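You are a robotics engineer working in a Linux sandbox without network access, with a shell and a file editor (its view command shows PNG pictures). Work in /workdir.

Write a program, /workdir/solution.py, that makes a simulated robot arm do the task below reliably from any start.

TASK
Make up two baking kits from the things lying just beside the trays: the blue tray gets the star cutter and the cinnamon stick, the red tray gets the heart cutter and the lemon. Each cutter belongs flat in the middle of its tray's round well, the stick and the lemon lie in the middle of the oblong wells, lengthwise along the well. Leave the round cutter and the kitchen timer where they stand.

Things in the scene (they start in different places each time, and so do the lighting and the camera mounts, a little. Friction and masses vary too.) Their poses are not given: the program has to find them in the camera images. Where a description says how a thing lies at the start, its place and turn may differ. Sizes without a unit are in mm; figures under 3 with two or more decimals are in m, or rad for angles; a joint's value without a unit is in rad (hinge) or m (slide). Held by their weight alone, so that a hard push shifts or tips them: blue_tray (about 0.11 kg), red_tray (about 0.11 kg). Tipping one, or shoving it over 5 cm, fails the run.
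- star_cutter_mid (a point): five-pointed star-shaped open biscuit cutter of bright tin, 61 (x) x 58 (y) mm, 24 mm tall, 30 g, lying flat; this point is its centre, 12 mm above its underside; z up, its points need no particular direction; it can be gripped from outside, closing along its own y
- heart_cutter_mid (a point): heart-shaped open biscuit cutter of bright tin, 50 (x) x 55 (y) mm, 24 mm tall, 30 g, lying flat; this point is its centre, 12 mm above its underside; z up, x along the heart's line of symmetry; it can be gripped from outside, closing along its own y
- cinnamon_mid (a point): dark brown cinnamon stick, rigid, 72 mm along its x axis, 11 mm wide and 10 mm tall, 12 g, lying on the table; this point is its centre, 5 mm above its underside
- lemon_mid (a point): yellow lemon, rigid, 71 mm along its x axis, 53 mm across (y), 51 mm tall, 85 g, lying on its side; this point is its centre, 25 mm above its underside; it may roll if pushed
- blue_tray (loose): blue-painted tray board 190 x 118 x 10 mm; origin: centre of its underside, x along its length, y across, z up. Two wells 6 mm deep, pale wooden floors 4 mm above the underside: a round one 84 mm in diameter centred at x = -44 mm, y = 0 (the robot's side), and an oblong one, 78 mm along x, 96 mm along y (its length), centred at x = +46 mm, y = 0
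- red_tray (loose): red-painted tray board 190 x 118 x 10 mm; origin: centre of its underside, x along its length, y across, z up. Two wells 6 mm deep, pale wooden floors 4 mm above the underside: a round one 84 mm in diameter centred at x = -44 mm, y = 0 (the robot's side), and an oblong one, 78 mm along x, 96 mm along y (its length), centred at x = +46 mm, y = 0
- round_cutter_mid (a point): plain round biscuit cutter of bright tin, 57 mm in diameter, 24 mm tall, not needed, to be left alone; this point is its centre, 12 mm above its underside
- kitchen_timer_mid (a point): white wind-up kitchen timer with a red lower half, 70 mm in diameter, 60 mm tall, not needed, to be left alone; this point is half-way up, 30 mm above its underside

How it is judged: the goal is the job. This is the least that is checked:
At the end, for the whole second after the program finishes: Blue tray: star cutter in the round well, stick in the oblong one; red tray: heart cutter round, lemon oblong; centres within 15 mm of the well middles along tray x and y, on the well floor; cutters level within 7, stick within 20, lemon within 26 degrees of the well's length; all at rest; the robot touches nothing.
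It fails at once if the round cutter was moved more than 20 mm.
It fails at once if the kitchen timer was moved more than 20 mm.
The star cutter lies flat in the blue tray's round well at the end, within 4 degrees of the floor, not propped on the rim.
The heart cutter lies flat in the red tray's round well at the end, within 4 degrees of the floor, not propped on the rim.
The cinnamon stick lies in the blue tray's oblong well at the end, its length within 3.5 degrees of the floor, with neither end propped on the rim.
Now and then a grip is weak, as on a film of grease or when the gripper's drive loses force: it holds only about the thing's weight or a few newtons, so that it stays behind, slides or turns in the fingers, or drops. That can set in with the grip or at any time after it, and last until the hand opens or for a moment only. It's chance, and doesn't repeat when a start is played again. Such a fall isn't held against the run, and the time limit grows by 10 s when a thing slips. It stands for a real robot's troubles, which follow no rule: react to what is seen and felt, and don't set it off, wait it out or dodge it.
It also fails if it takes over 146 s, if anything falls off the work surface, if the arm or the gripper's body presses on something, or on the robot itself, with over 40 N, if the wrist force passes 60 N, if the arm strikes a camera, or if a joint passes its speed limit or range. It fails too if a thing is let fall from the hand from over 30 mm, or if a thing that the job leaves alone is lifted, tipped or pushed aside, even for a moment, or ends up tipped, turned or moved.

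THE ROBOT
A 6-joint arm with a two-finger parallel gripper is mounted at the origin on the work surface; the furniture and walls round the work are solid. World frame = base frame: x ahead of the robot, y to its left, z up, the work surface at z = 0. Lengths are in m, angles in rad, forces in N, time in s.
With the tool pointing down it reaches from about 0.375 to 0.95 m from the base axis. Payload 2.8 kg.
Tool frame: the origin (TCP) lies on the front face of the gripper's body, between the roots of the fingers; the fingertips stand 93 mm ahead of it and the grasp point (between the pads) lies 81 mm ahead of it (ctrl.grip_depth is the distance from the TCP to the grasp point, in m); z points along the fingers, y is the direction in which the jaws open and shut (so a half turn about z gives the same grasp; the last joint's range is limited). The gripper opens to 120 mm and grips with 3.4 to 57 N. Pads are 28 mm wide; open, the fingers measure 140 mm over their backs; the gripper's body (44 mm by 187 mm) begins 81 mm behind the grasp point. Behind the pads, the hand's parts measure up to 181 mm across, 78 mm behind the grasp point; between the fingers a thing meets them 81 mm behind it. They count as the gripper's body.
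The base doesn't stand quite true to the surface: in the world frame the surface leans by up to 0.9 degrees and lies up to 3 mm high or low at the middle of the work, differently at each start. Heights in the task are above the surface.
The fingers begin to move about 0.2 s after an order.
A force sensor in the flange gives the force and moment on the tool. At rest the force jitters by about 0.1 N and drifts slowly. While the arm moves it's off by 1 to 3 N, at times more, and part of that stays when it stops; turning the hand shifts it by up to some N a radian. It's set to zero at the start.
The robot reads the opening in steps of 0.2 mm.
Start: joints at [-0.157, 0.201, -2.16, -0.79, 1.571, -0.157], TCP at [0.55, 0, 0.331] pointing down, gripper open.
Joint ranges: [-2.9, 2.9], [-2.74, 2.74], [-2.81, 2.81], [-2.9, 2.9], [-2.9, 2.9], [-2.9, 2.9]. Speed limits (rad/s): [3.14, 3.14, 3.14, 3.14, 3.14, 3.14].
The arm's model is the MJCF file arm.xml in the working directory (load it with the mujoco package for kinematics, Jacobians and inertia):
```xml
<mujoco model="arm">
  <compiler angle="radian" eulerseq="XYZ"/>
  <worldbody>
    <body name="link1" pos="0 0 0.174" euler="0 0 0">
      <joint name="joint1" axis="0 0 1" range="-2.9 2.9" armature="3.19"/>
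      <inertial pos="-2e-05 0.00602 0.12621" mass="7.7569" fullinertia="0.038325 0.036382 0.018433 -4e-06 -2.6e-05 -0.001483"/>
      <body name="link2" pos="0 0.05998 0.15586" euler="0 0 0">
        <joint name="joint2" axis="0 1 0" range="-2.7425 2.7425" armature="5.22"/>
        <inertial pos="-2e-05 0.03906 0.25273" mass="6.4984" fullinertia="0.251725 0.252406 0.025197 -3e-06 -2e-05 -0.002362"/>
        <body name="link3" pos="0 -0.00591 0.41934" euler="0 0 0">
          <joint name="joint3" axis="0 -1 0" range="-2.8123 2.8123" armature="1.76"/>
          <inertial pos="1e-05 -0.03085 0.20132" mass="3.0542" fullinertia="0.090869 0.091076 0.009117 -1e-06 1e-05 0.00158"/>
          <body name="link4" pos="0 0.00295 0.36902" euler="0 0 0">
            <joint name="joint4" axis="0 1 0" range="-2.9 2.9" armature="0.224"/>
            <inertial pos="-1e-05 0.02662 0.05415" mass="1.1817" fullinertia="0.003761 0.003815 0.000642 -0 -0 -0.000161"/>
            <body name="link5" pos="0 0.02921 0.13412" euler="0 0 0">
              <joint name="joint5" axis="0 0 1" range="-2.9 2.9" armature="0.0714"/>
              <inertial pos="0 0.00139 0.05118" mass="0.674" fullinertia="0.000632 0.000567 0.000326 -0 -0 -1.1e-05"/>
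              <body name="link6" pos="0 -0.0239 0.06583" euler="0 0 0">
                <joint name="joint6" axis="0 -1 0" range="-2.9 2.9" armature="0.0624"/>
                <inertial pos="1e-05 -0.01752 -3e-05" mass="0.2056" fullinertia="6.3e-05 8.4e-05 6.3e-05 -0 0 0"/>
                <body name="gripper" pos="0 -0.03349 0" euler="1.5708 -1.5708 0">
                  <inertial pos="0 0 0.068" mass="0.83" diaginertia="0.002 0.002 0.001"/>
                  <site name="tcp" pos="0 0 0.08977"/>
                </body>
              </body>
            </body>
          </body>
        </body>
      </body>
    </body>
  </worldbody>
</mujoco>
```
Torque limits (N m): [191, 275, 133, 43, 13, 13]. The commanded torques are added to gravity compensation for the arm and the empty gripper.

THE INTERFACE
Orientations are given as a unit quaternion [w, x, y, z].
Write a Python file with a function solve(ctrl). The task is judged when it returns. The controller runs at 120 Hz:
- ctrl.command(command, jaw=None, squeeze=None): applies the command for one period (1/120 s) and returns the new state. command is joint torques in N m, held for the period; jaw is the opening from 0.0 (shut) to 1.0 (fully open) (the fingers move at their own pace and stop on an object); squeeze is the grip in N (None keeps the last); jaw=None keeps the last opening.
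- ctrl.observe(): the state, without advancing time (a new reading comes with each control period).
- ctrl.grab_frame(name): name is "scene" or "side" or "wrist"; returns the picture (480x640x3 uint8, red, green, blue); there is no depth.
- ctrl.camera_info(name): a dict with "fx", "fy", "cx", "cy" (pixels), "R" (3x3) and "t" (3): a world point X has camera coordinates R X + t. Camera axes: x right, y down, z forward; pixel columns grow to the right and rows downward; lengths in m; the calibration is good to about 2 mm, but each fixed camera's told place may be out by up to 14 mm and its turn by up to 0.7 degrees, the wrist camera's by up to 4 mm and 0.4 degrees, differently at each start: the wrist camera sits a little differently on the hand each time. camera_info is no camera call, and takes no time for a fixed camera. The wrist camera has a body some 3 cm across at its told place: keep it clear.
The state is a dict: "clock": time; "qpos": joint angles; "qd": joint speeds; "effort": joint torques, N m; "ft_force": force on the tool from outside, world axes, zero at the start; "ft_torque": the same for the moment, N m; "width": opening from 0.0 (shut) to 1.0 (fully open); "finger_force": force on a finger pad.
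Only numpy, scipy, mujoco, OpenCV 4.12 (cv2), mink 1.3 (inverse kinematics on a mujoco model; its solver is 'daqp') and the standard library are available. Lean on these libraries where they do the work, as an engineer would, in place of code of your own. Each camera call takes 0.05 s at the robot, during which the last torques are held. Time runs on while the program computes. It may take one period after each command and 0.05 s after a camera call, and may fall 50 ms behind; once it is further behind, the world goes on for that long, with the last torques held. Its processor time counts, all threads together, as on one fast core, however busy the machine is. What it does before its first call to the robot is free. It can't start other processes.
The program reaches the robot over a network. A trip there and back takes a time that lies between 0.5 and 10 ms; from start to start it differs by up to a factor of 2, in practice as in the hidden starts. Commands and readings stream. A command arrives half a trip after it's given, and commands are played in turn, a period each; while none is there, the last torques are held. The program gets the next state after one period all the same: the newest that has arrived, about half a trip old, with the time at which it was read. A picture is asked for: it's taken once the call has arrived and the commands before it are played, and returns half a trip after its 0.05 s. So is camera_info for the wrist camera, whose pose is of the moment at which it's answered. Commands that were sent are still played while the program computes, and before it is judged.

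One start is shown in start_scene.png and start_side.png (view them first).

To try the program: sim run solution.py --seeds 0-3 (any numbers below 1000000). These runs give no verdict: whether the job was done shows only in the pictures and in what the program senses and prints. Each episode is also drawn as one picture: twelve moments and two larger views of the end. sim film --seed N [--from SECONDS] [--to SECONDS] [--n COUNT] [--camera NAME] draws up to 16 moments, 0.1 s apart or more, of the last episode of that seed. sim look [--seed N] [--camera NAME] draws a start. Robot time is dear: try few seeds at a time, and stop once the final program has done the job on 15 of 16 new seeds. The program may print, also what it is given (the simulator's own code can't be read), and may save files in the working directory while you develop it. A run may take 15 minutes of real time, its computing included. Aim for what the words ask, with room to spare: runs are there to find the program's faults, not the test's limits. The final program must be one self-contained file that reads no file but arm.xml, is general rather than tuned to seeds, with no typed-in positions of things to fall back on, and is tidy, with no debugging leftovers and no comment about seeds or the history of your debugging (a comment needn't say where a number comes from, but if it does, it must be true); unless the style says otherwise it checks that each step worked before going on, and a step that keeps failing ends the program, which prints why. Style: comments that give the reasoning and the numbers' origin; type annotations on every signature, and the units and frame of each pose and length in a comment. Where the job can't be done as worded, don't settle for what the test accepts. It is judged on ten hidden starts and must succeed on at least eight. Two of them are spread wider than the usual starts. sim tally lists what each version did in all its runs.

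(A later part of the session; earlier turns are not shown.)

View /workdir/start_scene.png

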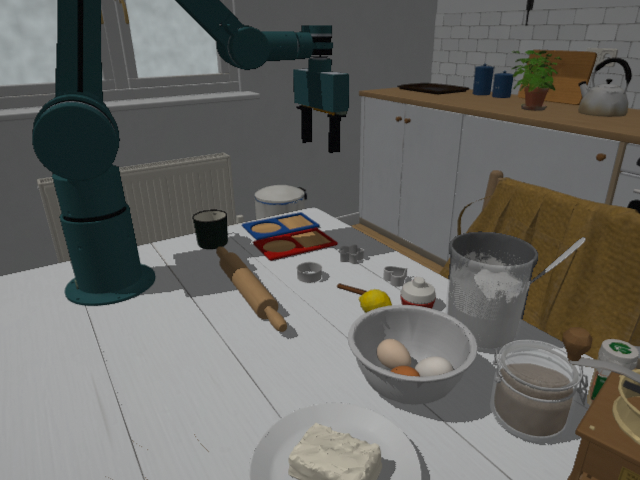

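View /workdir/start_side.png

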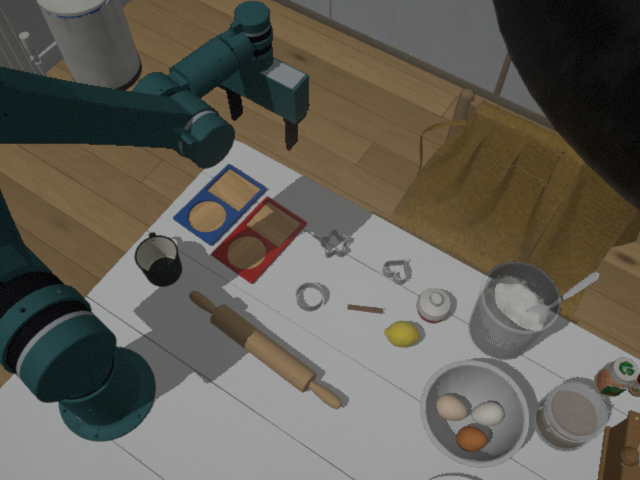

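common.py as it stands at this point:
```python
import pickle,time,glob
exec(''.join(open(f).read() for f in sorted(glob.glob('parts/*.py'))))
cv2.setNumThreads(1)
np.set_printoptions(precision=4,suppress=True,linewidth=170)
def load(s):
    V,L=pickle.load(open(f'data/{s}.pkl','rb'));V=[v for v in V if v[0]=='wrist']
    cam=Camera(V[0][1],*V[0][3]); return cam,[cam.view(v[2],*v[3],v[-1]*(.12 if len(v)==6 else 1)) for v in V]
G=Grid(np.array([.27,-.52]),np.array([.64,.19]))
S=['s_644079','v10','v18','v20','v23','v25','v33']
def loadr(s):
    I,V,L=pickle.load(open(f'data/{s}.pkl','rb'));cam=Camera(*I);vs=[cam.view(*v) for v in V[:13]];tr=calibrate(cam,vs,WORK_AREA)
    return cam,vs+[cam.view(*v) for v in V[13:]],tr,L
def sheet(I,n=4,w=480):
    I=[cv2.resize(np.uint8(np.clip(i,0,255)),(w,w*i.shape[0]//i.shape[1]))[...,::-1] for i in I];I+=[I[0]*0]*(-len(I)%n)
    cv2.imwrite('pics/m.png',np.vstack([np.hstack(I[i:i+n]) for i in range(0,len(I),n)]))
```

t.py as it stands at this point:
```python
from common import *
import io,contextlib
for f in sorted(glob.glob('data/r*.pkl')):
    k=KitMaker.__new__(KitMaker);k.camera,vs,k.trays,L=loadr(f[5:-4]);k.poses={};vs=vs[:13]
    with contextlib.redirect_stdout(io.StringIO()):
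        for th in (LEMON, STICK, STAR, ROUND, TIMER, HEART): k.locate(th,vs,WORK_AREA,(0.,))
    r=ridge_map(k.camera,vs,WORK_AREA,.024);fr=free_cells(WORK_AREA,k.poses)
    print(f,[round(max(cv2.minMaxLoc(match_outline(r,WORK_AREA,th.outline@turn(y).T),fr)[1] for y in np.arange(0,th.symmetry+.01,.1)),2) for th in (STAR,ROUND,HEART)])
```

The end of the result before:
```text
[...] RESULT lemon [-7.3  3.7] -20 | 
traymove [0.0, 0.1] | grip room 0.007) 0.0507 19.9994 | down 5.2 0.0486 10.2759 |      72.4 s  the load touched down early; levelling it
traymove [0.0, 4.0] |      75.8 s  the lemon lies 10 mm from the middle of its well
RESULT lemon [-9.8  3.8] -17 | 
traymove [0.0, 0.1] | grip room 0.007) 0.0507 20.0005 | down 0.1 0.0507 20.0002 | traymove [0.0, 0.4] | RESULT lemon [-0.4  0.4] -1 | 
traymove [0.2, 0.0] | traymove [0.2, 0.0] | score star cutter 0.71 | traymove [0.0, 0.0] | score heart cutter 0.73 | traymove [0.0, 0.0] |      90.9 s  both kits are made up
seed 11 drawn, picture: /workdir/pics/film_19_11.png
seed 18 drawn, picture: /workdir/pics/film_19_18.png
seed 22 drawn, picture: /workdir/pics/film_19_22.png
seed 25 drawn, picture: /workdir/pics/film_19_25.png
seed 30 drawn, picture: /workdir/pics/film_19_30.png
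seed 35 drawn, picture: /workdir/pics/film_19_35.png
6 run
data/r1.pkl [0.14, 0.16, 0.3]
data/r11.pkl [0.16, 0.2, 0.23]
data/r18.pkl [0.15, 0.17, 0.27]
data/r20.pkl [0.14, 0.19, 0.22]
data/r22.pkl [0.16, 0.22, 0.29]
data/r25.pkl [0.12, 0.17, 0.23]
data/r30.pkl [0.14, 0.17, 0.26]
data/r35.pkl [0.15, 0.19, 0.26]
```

```bash
cd /workdir; cat > t.py <<'E'
from common import *
for s in ('r25','r35','r30','r11','r20'):
    L=pickle.load(open(f'data/{s}.pkl','rb'))[2];on=(L[:,11]>1)&(L[:,10]>.03);idx=np.flatnonzero(on)
    for seg in np.split(idx,np.flatnonzero(np.diff(idx)>200)+1):
        r=L[seg[0]:seg[-1]][25::30];print(s,r[0,0].round(1),'w',(r[:,10]*1e3).round(1),'\n      f',r[:,11].round(),'\n      z',(r[:,6]*1e3).round())
cam,vs,tr,L=loadr('r18');I=[]
for p in ((.551,-.416),(.424,-.408)):
    g=Grid(np.array(p)-.045,np.array(p)+.045,.00025)
    for v in vs[:23]:
        if cam.top_down(v,v.clear,g,.024).mean()>.93: I.append(cam.top_down(v,v.rgb,g,.024)*1.3)
sheet(I,5,360)
E
python3 t.py; sim film --seed 35 --from 59 --to 74 --n 16 --camera wrist
```

View /workdir/pics/m.png

```text
r25 32.8 w [57.1 57.1 57.1 57.4 57.4 57.4 57.4 57.4 57.4 57.4 57.4 57.4 57.4 57.4 57.4 57.4 57.2 56.9] 
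      f [15. 15. 15.  5.  5.  5.  5.  5.  5.  5.  5.  5.  5.  5.  5.  5.  5. 15.] 
      z [12. 36. 37. 37. 37. 37. 37. 37. 37. 37. 38. 38. 24. 18. 16. 14. 12. 12.]
r25 45.8 w [54.7 54.7 54.7 54.7 54.7 54.7 54.7 54.7 54.7 54.7 54.7 54.7] 
      f [15. 15. 15. 15. 15. 15. 15. 15. 15. 15. 15. 15.] 
      z [13. 38. 38. 38. 38. 38. 38. 22. 19. 17. 14. 14.]
r25 55.9 w [48.5 48.5 48.5 48.5 48.5 48.5 48.5 48.5 48.5 48.5 48.5 48.5 48.5 48.5 48.5 48.5 48.5 48.5 48.5] 
      f [20. 20. 20. 20. 20. 20. 20. 20. 20. 20. 20. 20. 20. 20. 20. 20. 20. 20. 20.] 
      z [16. 41. 41. 41. 40. 40. 40. 40. 40. 40. 39. 39. 39. 39. 26. 20. 18. 16. 18.]
r25 66.3 w [51. 51. 51. 51. 51. 51. 51. 51. 51.] 
      f [20. 20. 20. 20. 20. 20. 20. 20. 20.] 
      z [18. 38. 39. 39. 23. 20. 17. 15. 16.]
r35 33.1 w [57.4 57.4 57.4 57.4 57.4 57.4 57.4 57.4 57.4 57.4 57.4 57.4] 
      f [15. 15. 15. 15. 15. 15. 15. 15. 15. 15. 15. 15.] 
      z [13. 37. 37. 38. 37. 38. 39. 30. 20. 18. 16. 15.]
r35 44.0 w [54.7 54.7 54.7 54.7 54.7 54.7 54.7 54.7 54.7 54.7 54.7 54.7 54.7 54.7 54.7 54.7 54.7 54.7 54.7 54.7] 
      f [15. 15. 15. 15. 15. 15. 15. 15. 15. 15. 15. 15. 15. 15. 15. 15. 15. 15. 15. 15.] 
      z [10. 37. 58. 59. 59. 59. 60. 60. 60. 61. 61. 61. 62. 59. 43. 26. 21. 19. 17. 17.]
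r35 57.3 w [48.8 48.8 48.8 48.8 48.8 48.8 48.8 48.8 48.8 48.8 48.8 48.8 48.8 48.8 48.8 48.8 48.8 48.8 48.8 48.8 48.8 48.8 48.8 48.8 48.8 48.8 48.8 48.8 48.8 48.8 48.8 48.8] 
      f [20. 20. 20. 20. 20. 20. 20. 20. 20. 20. 20. 20. 20. 20. 20. 20. 20. 20. 20. 20. 20. 20. 20. 20. 20. 20. 20. 20. 20. 20. 20. 20.] 
      z [13. 39. 61. 62. 61. 61. 61. 61. 61. 60. 61. 61. 61. 61. 62. 62. 62. 62. 62. 63. 63. 63. 63. 63. 63. 61. 41. 25. 22. 20. 18. 18.]
r35 71.0 w [48.6 48.8 48.6 48.6 48.6 48.6 48.8 48.8 49.  49.1] 
      f [18. 10. 10. 10. 10. 10.  3.  3.  3.  3.] 
      z [21. 41. 41. 41. 28. 23. 22. 22. 19. 18.]
r35 79.2 w [50.8 50.8 50.8 50.8 50.8 50.8 50.8 50.8 50.8] 
      f [20. 20. 20. 20. 20. 20. 20. 20. 20.] 
      z [21. 41. 41. 41. 26. 23. 20. 18. 18.]
r30 33.2 w [56.4 56.4 56.4 56.4 56.4 56.4 56.4 56.4 56.4 56.4 56.4 56.4 56.4 56.4] 
      f [15. 15. 15. 15. 15. 15. 15. 15. 15. 15. 15. 15. 15. 15.] 
      z [12. 36. 36. 36. 36. 36. 35. 36. 36. 35. 19. 17. 15. 15.]
r30 45.6 w [54.7 54.7 54.7 54.7 54.7 54.7 54.7 54.7 54.7 54.7 54.7 54.7] 
      f [15. 15. 15. 15. 15. 15. 15. 15. 15. 15. 15. 15.] 
      z [14. 38. 38. 37. 37. 37. 37. 24. 18. 16. 14. 13.]
r30 55.9 w [51. 51. 51. 51. 51. 51. 51. 51. 51. 51. 51. 51. 51. 51. 51. 51. 51. 51. 51. 51.] 
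      f [20. 20. 20. 20. 20. 20. 20. 20. 20. 20. 20. 20. 20. 20. 20. 20. 20. 20. 20. 20.] 
      z [14. 40. 39. 40. 40. 40. 40. 39. 39. 39. 39. 39. 39. 39. 37. 21. 20. 17. 15. 16.]
r11 36.3 w [57.1 57.1 57.1 57.1 57.1 56.9 56.9 56.9 56.9 56.9 56.9 56.9 57.4 57.4 57.4 57.4] 
      f [15. 15. 15. 15. 15. 15. 15. 15. 15. 15. 15. 15.  3.  3.  3.  3.] 
      z [11. 35. 36. 35. 35. 35. 35. 35. 35. 35. 30. 16. 16. 16. 15. 12.]
r11 48.5 w [49.1 49.1 49.1 49.1 49.1 49.1 49.1 49.1 49.1 49.1 49.1 49.1 49.1 49.1 49.1 49.1 49.1 49.1 49.1 49.1 49.1 49.1 49.1 49.1 49.1 49.1 49.1] 
      f [15. 15. 15. 15. 15. 15. 15. 15. 15. 15. 15. 15. 15. 15. 15. 15. 15. 15. 15. 15. 15. 15. 15. 15. 15. 15. 15.] 
      z [  8.  25.  55.  84. 102. 103. 104. 104. 104. 104. 104. 103. 104. 104. 103. 103.  96.  82.  63.  44.  28.  18.  16.  15.  13.  10.  10.]
r11 62.5 w [51. 51. 51. 51. 51. 51. 51. 51. 51. 51. 51. 51. 51. 51. 51. 51. 51. 51. 51. 51. 51. 51.] 
      f [20. 20. 20. 20. 20. 20. 20. 20. 20. 20. 20. 20. 20. 20. 20. 20. 20. 20. 20. 20. 20. 20.] 
      z [11. 34. 63. 69. 70. 70. 70. 70. 70. 70. 70. 69. 69. 69. 63. 45. 27. 19. 19. 16. 13. 13.]
r20 30.1 w [56.9 56.6 56.6 56.6 56.6 56.6 56.6 56.6 56.6 56.6 56.6] 
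      f [11. 15. 15. 15. 15. 15. 15. 15. 15. 15. 14.] 
      z [15. 39. 39. 38. 37. 36. 36. 25. 17. 15. 14.]
r20 40.6 w [54.7 54.7 54.7 54.7 54.7 54.7 54.7 54.7 54.7 54.7 54.7 54.7 54.7 54.7 54.7 54.7 54.7 54.7 54.7 54.7 54.7 54.7 54.7 54.7 54.7 54.7] 
      f [15. 15. 15. 15. 15. 15. 15. 15. 15. 15. 15. 15. 15. 15. 15. 15. 15. 15. 15. 15. 15. 15. 15. 15. 15. 15.] 
      z [ 14.  32.  62.  89. 100. 100.  99.  99.  98.  97.  96.  96.  95.  94.  94.  93.  93.  92.  84.  69.  50.  32.  19.  15.  14.  12.]
r20 54.5 w [51. 51. 51. 51. 51. 51. 51. 51. 51. 51. 51. 51. 51. 51. 51. 51. 51. 51. 51. 51. 51. 51. 51. 51. 51. 51. 51. 51.] 
      f [20. 20. 20. 20. 20. 20. 20. 20. 20. 20. 20. 20. 20. 20. 20. 20. 20. 20. 20. 20. 20. 20. 20. 20. 20. 20. 20. 20.] 
      z [14. 35. 65. 77. 76. 76. 76. 76. 76. 76. 76. 75. 75. 74. 74. 73. 73. 72. 72. 72. 73. 70. 59. 41. 24. 17. 17. 14.]
picture: /workdir/pics/part_0_35.png
```

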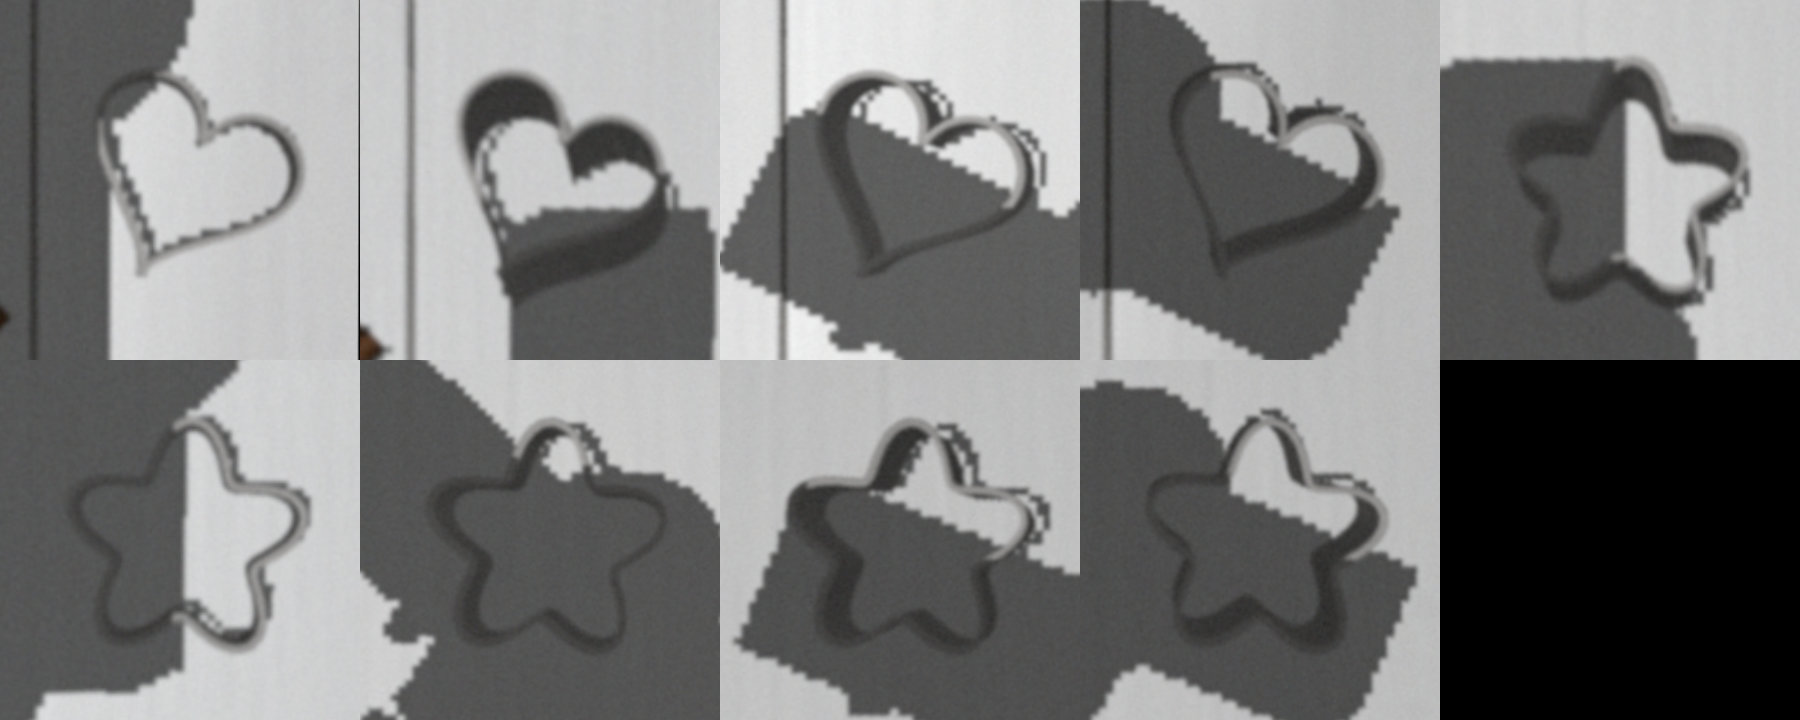

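View /workdir/pics/part_0_35.png

```bash
cd /workdir; cat > t.py <<'E'
from common import *
for s,t in (('r25',55.9),('r35',57.3),('r35',71),('r35',79.2),('r30',33.2),('r11',39.2)):
    L=pickle.load(open(f'data/{s}.pkl','rb'))[2];r=L[(L[:,0]>t-.3)&(L[:,0]<t+.15)][::2]
    print(s,'w',(r[:,10]*1e3).round(1),'\n  f',r[:,11].round(),'\n  z',(r[:,6]*1e3).round(1),'\n  Fz',r[:,9].round(1))
E
python3 t.py
```

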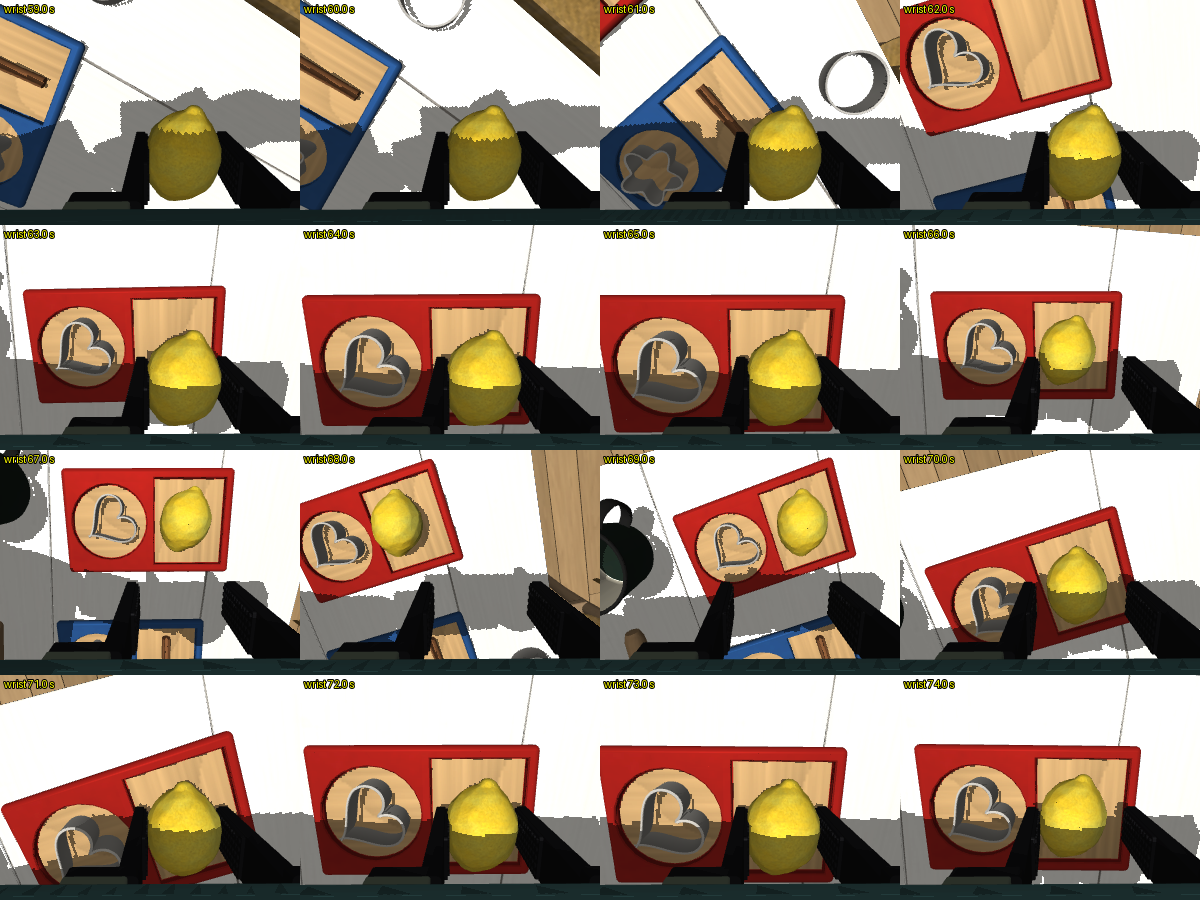

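```text
r25 w [62.3 58.5 54.4 51.  50.8 50.8 50.8 50.8 50.8 50.8 50.8 50.8 50.8 50.8 49.3 48.5 48.5 48.5 48.5 48.5 48.5 48.5 48.5 48.5 48.5 48.5 48.5] 
  f [ 0.  0.  0. 21. 20. 20. 20. 20. 20. 20. 20. 20. 20. 20. 20. 20. 20. 20. 20. 20. 20. 20. 20. 20. 20. 20. 20.] 
  z [13.4 13.4 13.4 13.4 13.4 13.4 13.4 13.4 13.4 13.4 13.4 13.4 13.5 14.  14.9 16.3 18.  19.9 21.9 24.  26.2 28.3 30.4 32.4 34.3 36.1 37.6] 
  Fz [ 1.1  0.6  1.   1.4  1.1  0.9  0.7  1.3  0.9  1.1  1.   0.1 -1.9 -2.7 -1.1 -1.2 -0.7 -1.  -0.8 -0.4 -1.2 -0.9 -0.8  0.4 -0.5 -0.4 -0.1]
r35 w [72.1 70.9 68.8 65.8 62.3 58.5 54.4 51.1 51.  51.  51.  51.  51.  51.  51.  51.  51.  49.1 48.6 48.8 48.8 48.8 48.8 48.8 48.8 48.8 48.8] 
  f [ 0.  0.  0.  0.  0.  0.  0. 21. 20. 20. 20. 20. 20. 20. 20. 20. 20. 15. 20. 20. 20. 20. 20. 20. 20. 20. 20.] 
  z [11.6 11.6 11.6 11.6 11.6 11.6 11.6 11.6 11.6 11.6 11.6 11.6 11.6 11.6 11.6 11.6 11.7 12.  12.5 13.3 14.3 15.4 16.6 18.  19.4 21.  22.8] 
  Fz [-0.4 -0.2 -0.8 -0.6 -0.2 -0.5 -0.4 -0.4 -0.2 -0.  -0.2 -0.2 -0.3 -0.3 -0.3 -1.  -1.3 -1.2 -2.4 -2.2 -1.1 -1.6 -1.8 -1.1 -1.1 -1.9 -1.5]
r35 w [67.9 67.9 67.6 66.  63.3 60.2 56.4 52.4 51.  51.  50.8 50.8 50.8 50.8 50.8 50.8 50.8 50.8 50.8 50.8 48.6 48.6 48.8 48.8 48.8 48.8 48.8] 
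  f [ 0.  0.  0.  0.  0.  0.  0.  0. 20. 20. 20. 20. 20. 20. 20. 20. 20. 20. 20. 20. 18. 13. 11. 11. 11. 10. 10.] 
  z [17.5 17.5 17.5 17.5 17.5 17.5 17.5 17.5 17.5 17.5 17.5 17.5 17.5 17.5 17.5 17.5 17.5 17.6 18.2 19.3 20.9 22.8 24.9 27.1 29.4 31.6 33.6] 
  Fz [-0.1 -1.  -0.8 -0.7 -0.9 -0.4 -0.5 -0.6 -0.8 -0.3 -0.6 -0.1 -0.6 -0.7 -0.4 -0.9 -1.5 -2.9 -2.8 -3.3 -0.9 -2.1 -1.6 -1.  -0.8  0.3 -0.1]
r35 w [67.9 67.6 66.  63.3 60.2 56.4 52.4 51.  50.8 50.8 50.8 50.8 50.8 50.8 50.8 50.8 50.8 50.8 50.8 50.8 50.8 50.8 50.8 50.8 50.8 50.8 50.8] 
  f [ 0.  0.  0.  0.  0.  0.  0. 20. 20. 20. 20. 20. 20. 20. 20. 20. 20. 20. 20. 20. 20. 20. 20. 20. 20. 20. 20.] 
  z [17.5 17.5 17.5 17.5 17.4 17.4 17.4 17.5 17.4 17.4 17.4 17.4 17.4 17.4 17.4 17.5 17.6 18.2 19.3 20.8 22.7 24.9 27.1 29.4 31.6 33.7 35.6] 
  Fz [-0.5 -0.3 -0.2  0.1 -0.  -0.5 -0.8 -0.6 -0.9 -0.5 -0.6 -0.9 -0.7 -0.6 -0.8 -1.4 -3.1 -3.8 -4.  -2.3 -2.4 -2.3 -1.7 -0.7 -1.3 -0.7 -0.4]
r30 w [72.7 69.7 66.3 62.5 58.4 57.2 57.2 57.2 57.2 57.2 57.2 57.2 57.2 57.2 57.2 56.6 56.7 56.4 56.4 56.4 56.4 56.4 56.4 56.4 56.4 56.4 56.4] 
  f [ 0.  0.  0.  0.  0. 15. 15. 15. 15. 15. 15. 15. 15. 15. 15. 19.  8. 15. 15. 15. 15. 15. 15. 15. 15. 15. 15.] 
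  z [ 8.5  8.5  8.5  8.5  8.5  8.5  8.5  8.5  8.5  8.5  8.5  8.5  8.5  8.6  8.9  9.6 10.8 12.3 14.  15.9 17.8 19.9 21.9 24.  26.  28.  29.8] 
  Fz [-0.1 -0.3  0.3  0.2  0.3  0.3  0.2  0.2  0.4  0.1  0.3 -0.3 -0.1 -1.3 -1.7 -3.6 -2.1 -2.7 -1.7 -2.1 -1.9 -1.9 -1.7 -1.3 -1.7 -0.8 -0.8]
r11 w [56.9 56.9 56.9 56.9 56.9 56.9 56.9 56.9 56.9 56.9 56.9 56.9 56.9 56.9 56.9 56.9 56.9 56.9 56.9 56.9 56.9 56.9 57.4 57.4 57.4 57.4 57.4] 
  f [15. 15. 15. 15. 15. 15. 15. 15. 15. 15. 15. 15. 15. 15. 15. 15. 15. 15. 15. 15. 15. 15.  3.  3.  3.  3.  3.] 
  z [20.4 19.4 18.5 17.7 17.1 16.7 16.4 16.4 16.4 16.7 16.8 16.9 16.8 16.7 16.6 16.6 16.6 16.6 16.5 16.3 16.  15.7 15.7 15.6 15.7 15.7 15.7] 
  Fz [-0.5 -0.7 -0.6 -0.1 -0.9 -1.  -0.7 -0.8 -0.9  0.5  0.8  0.6  0.1  0.1 -0.6 -0.5 -0.   0.8  0.4  0.  -0.1  3.1  3.3  2.7  2.   1.8  2.2]
```

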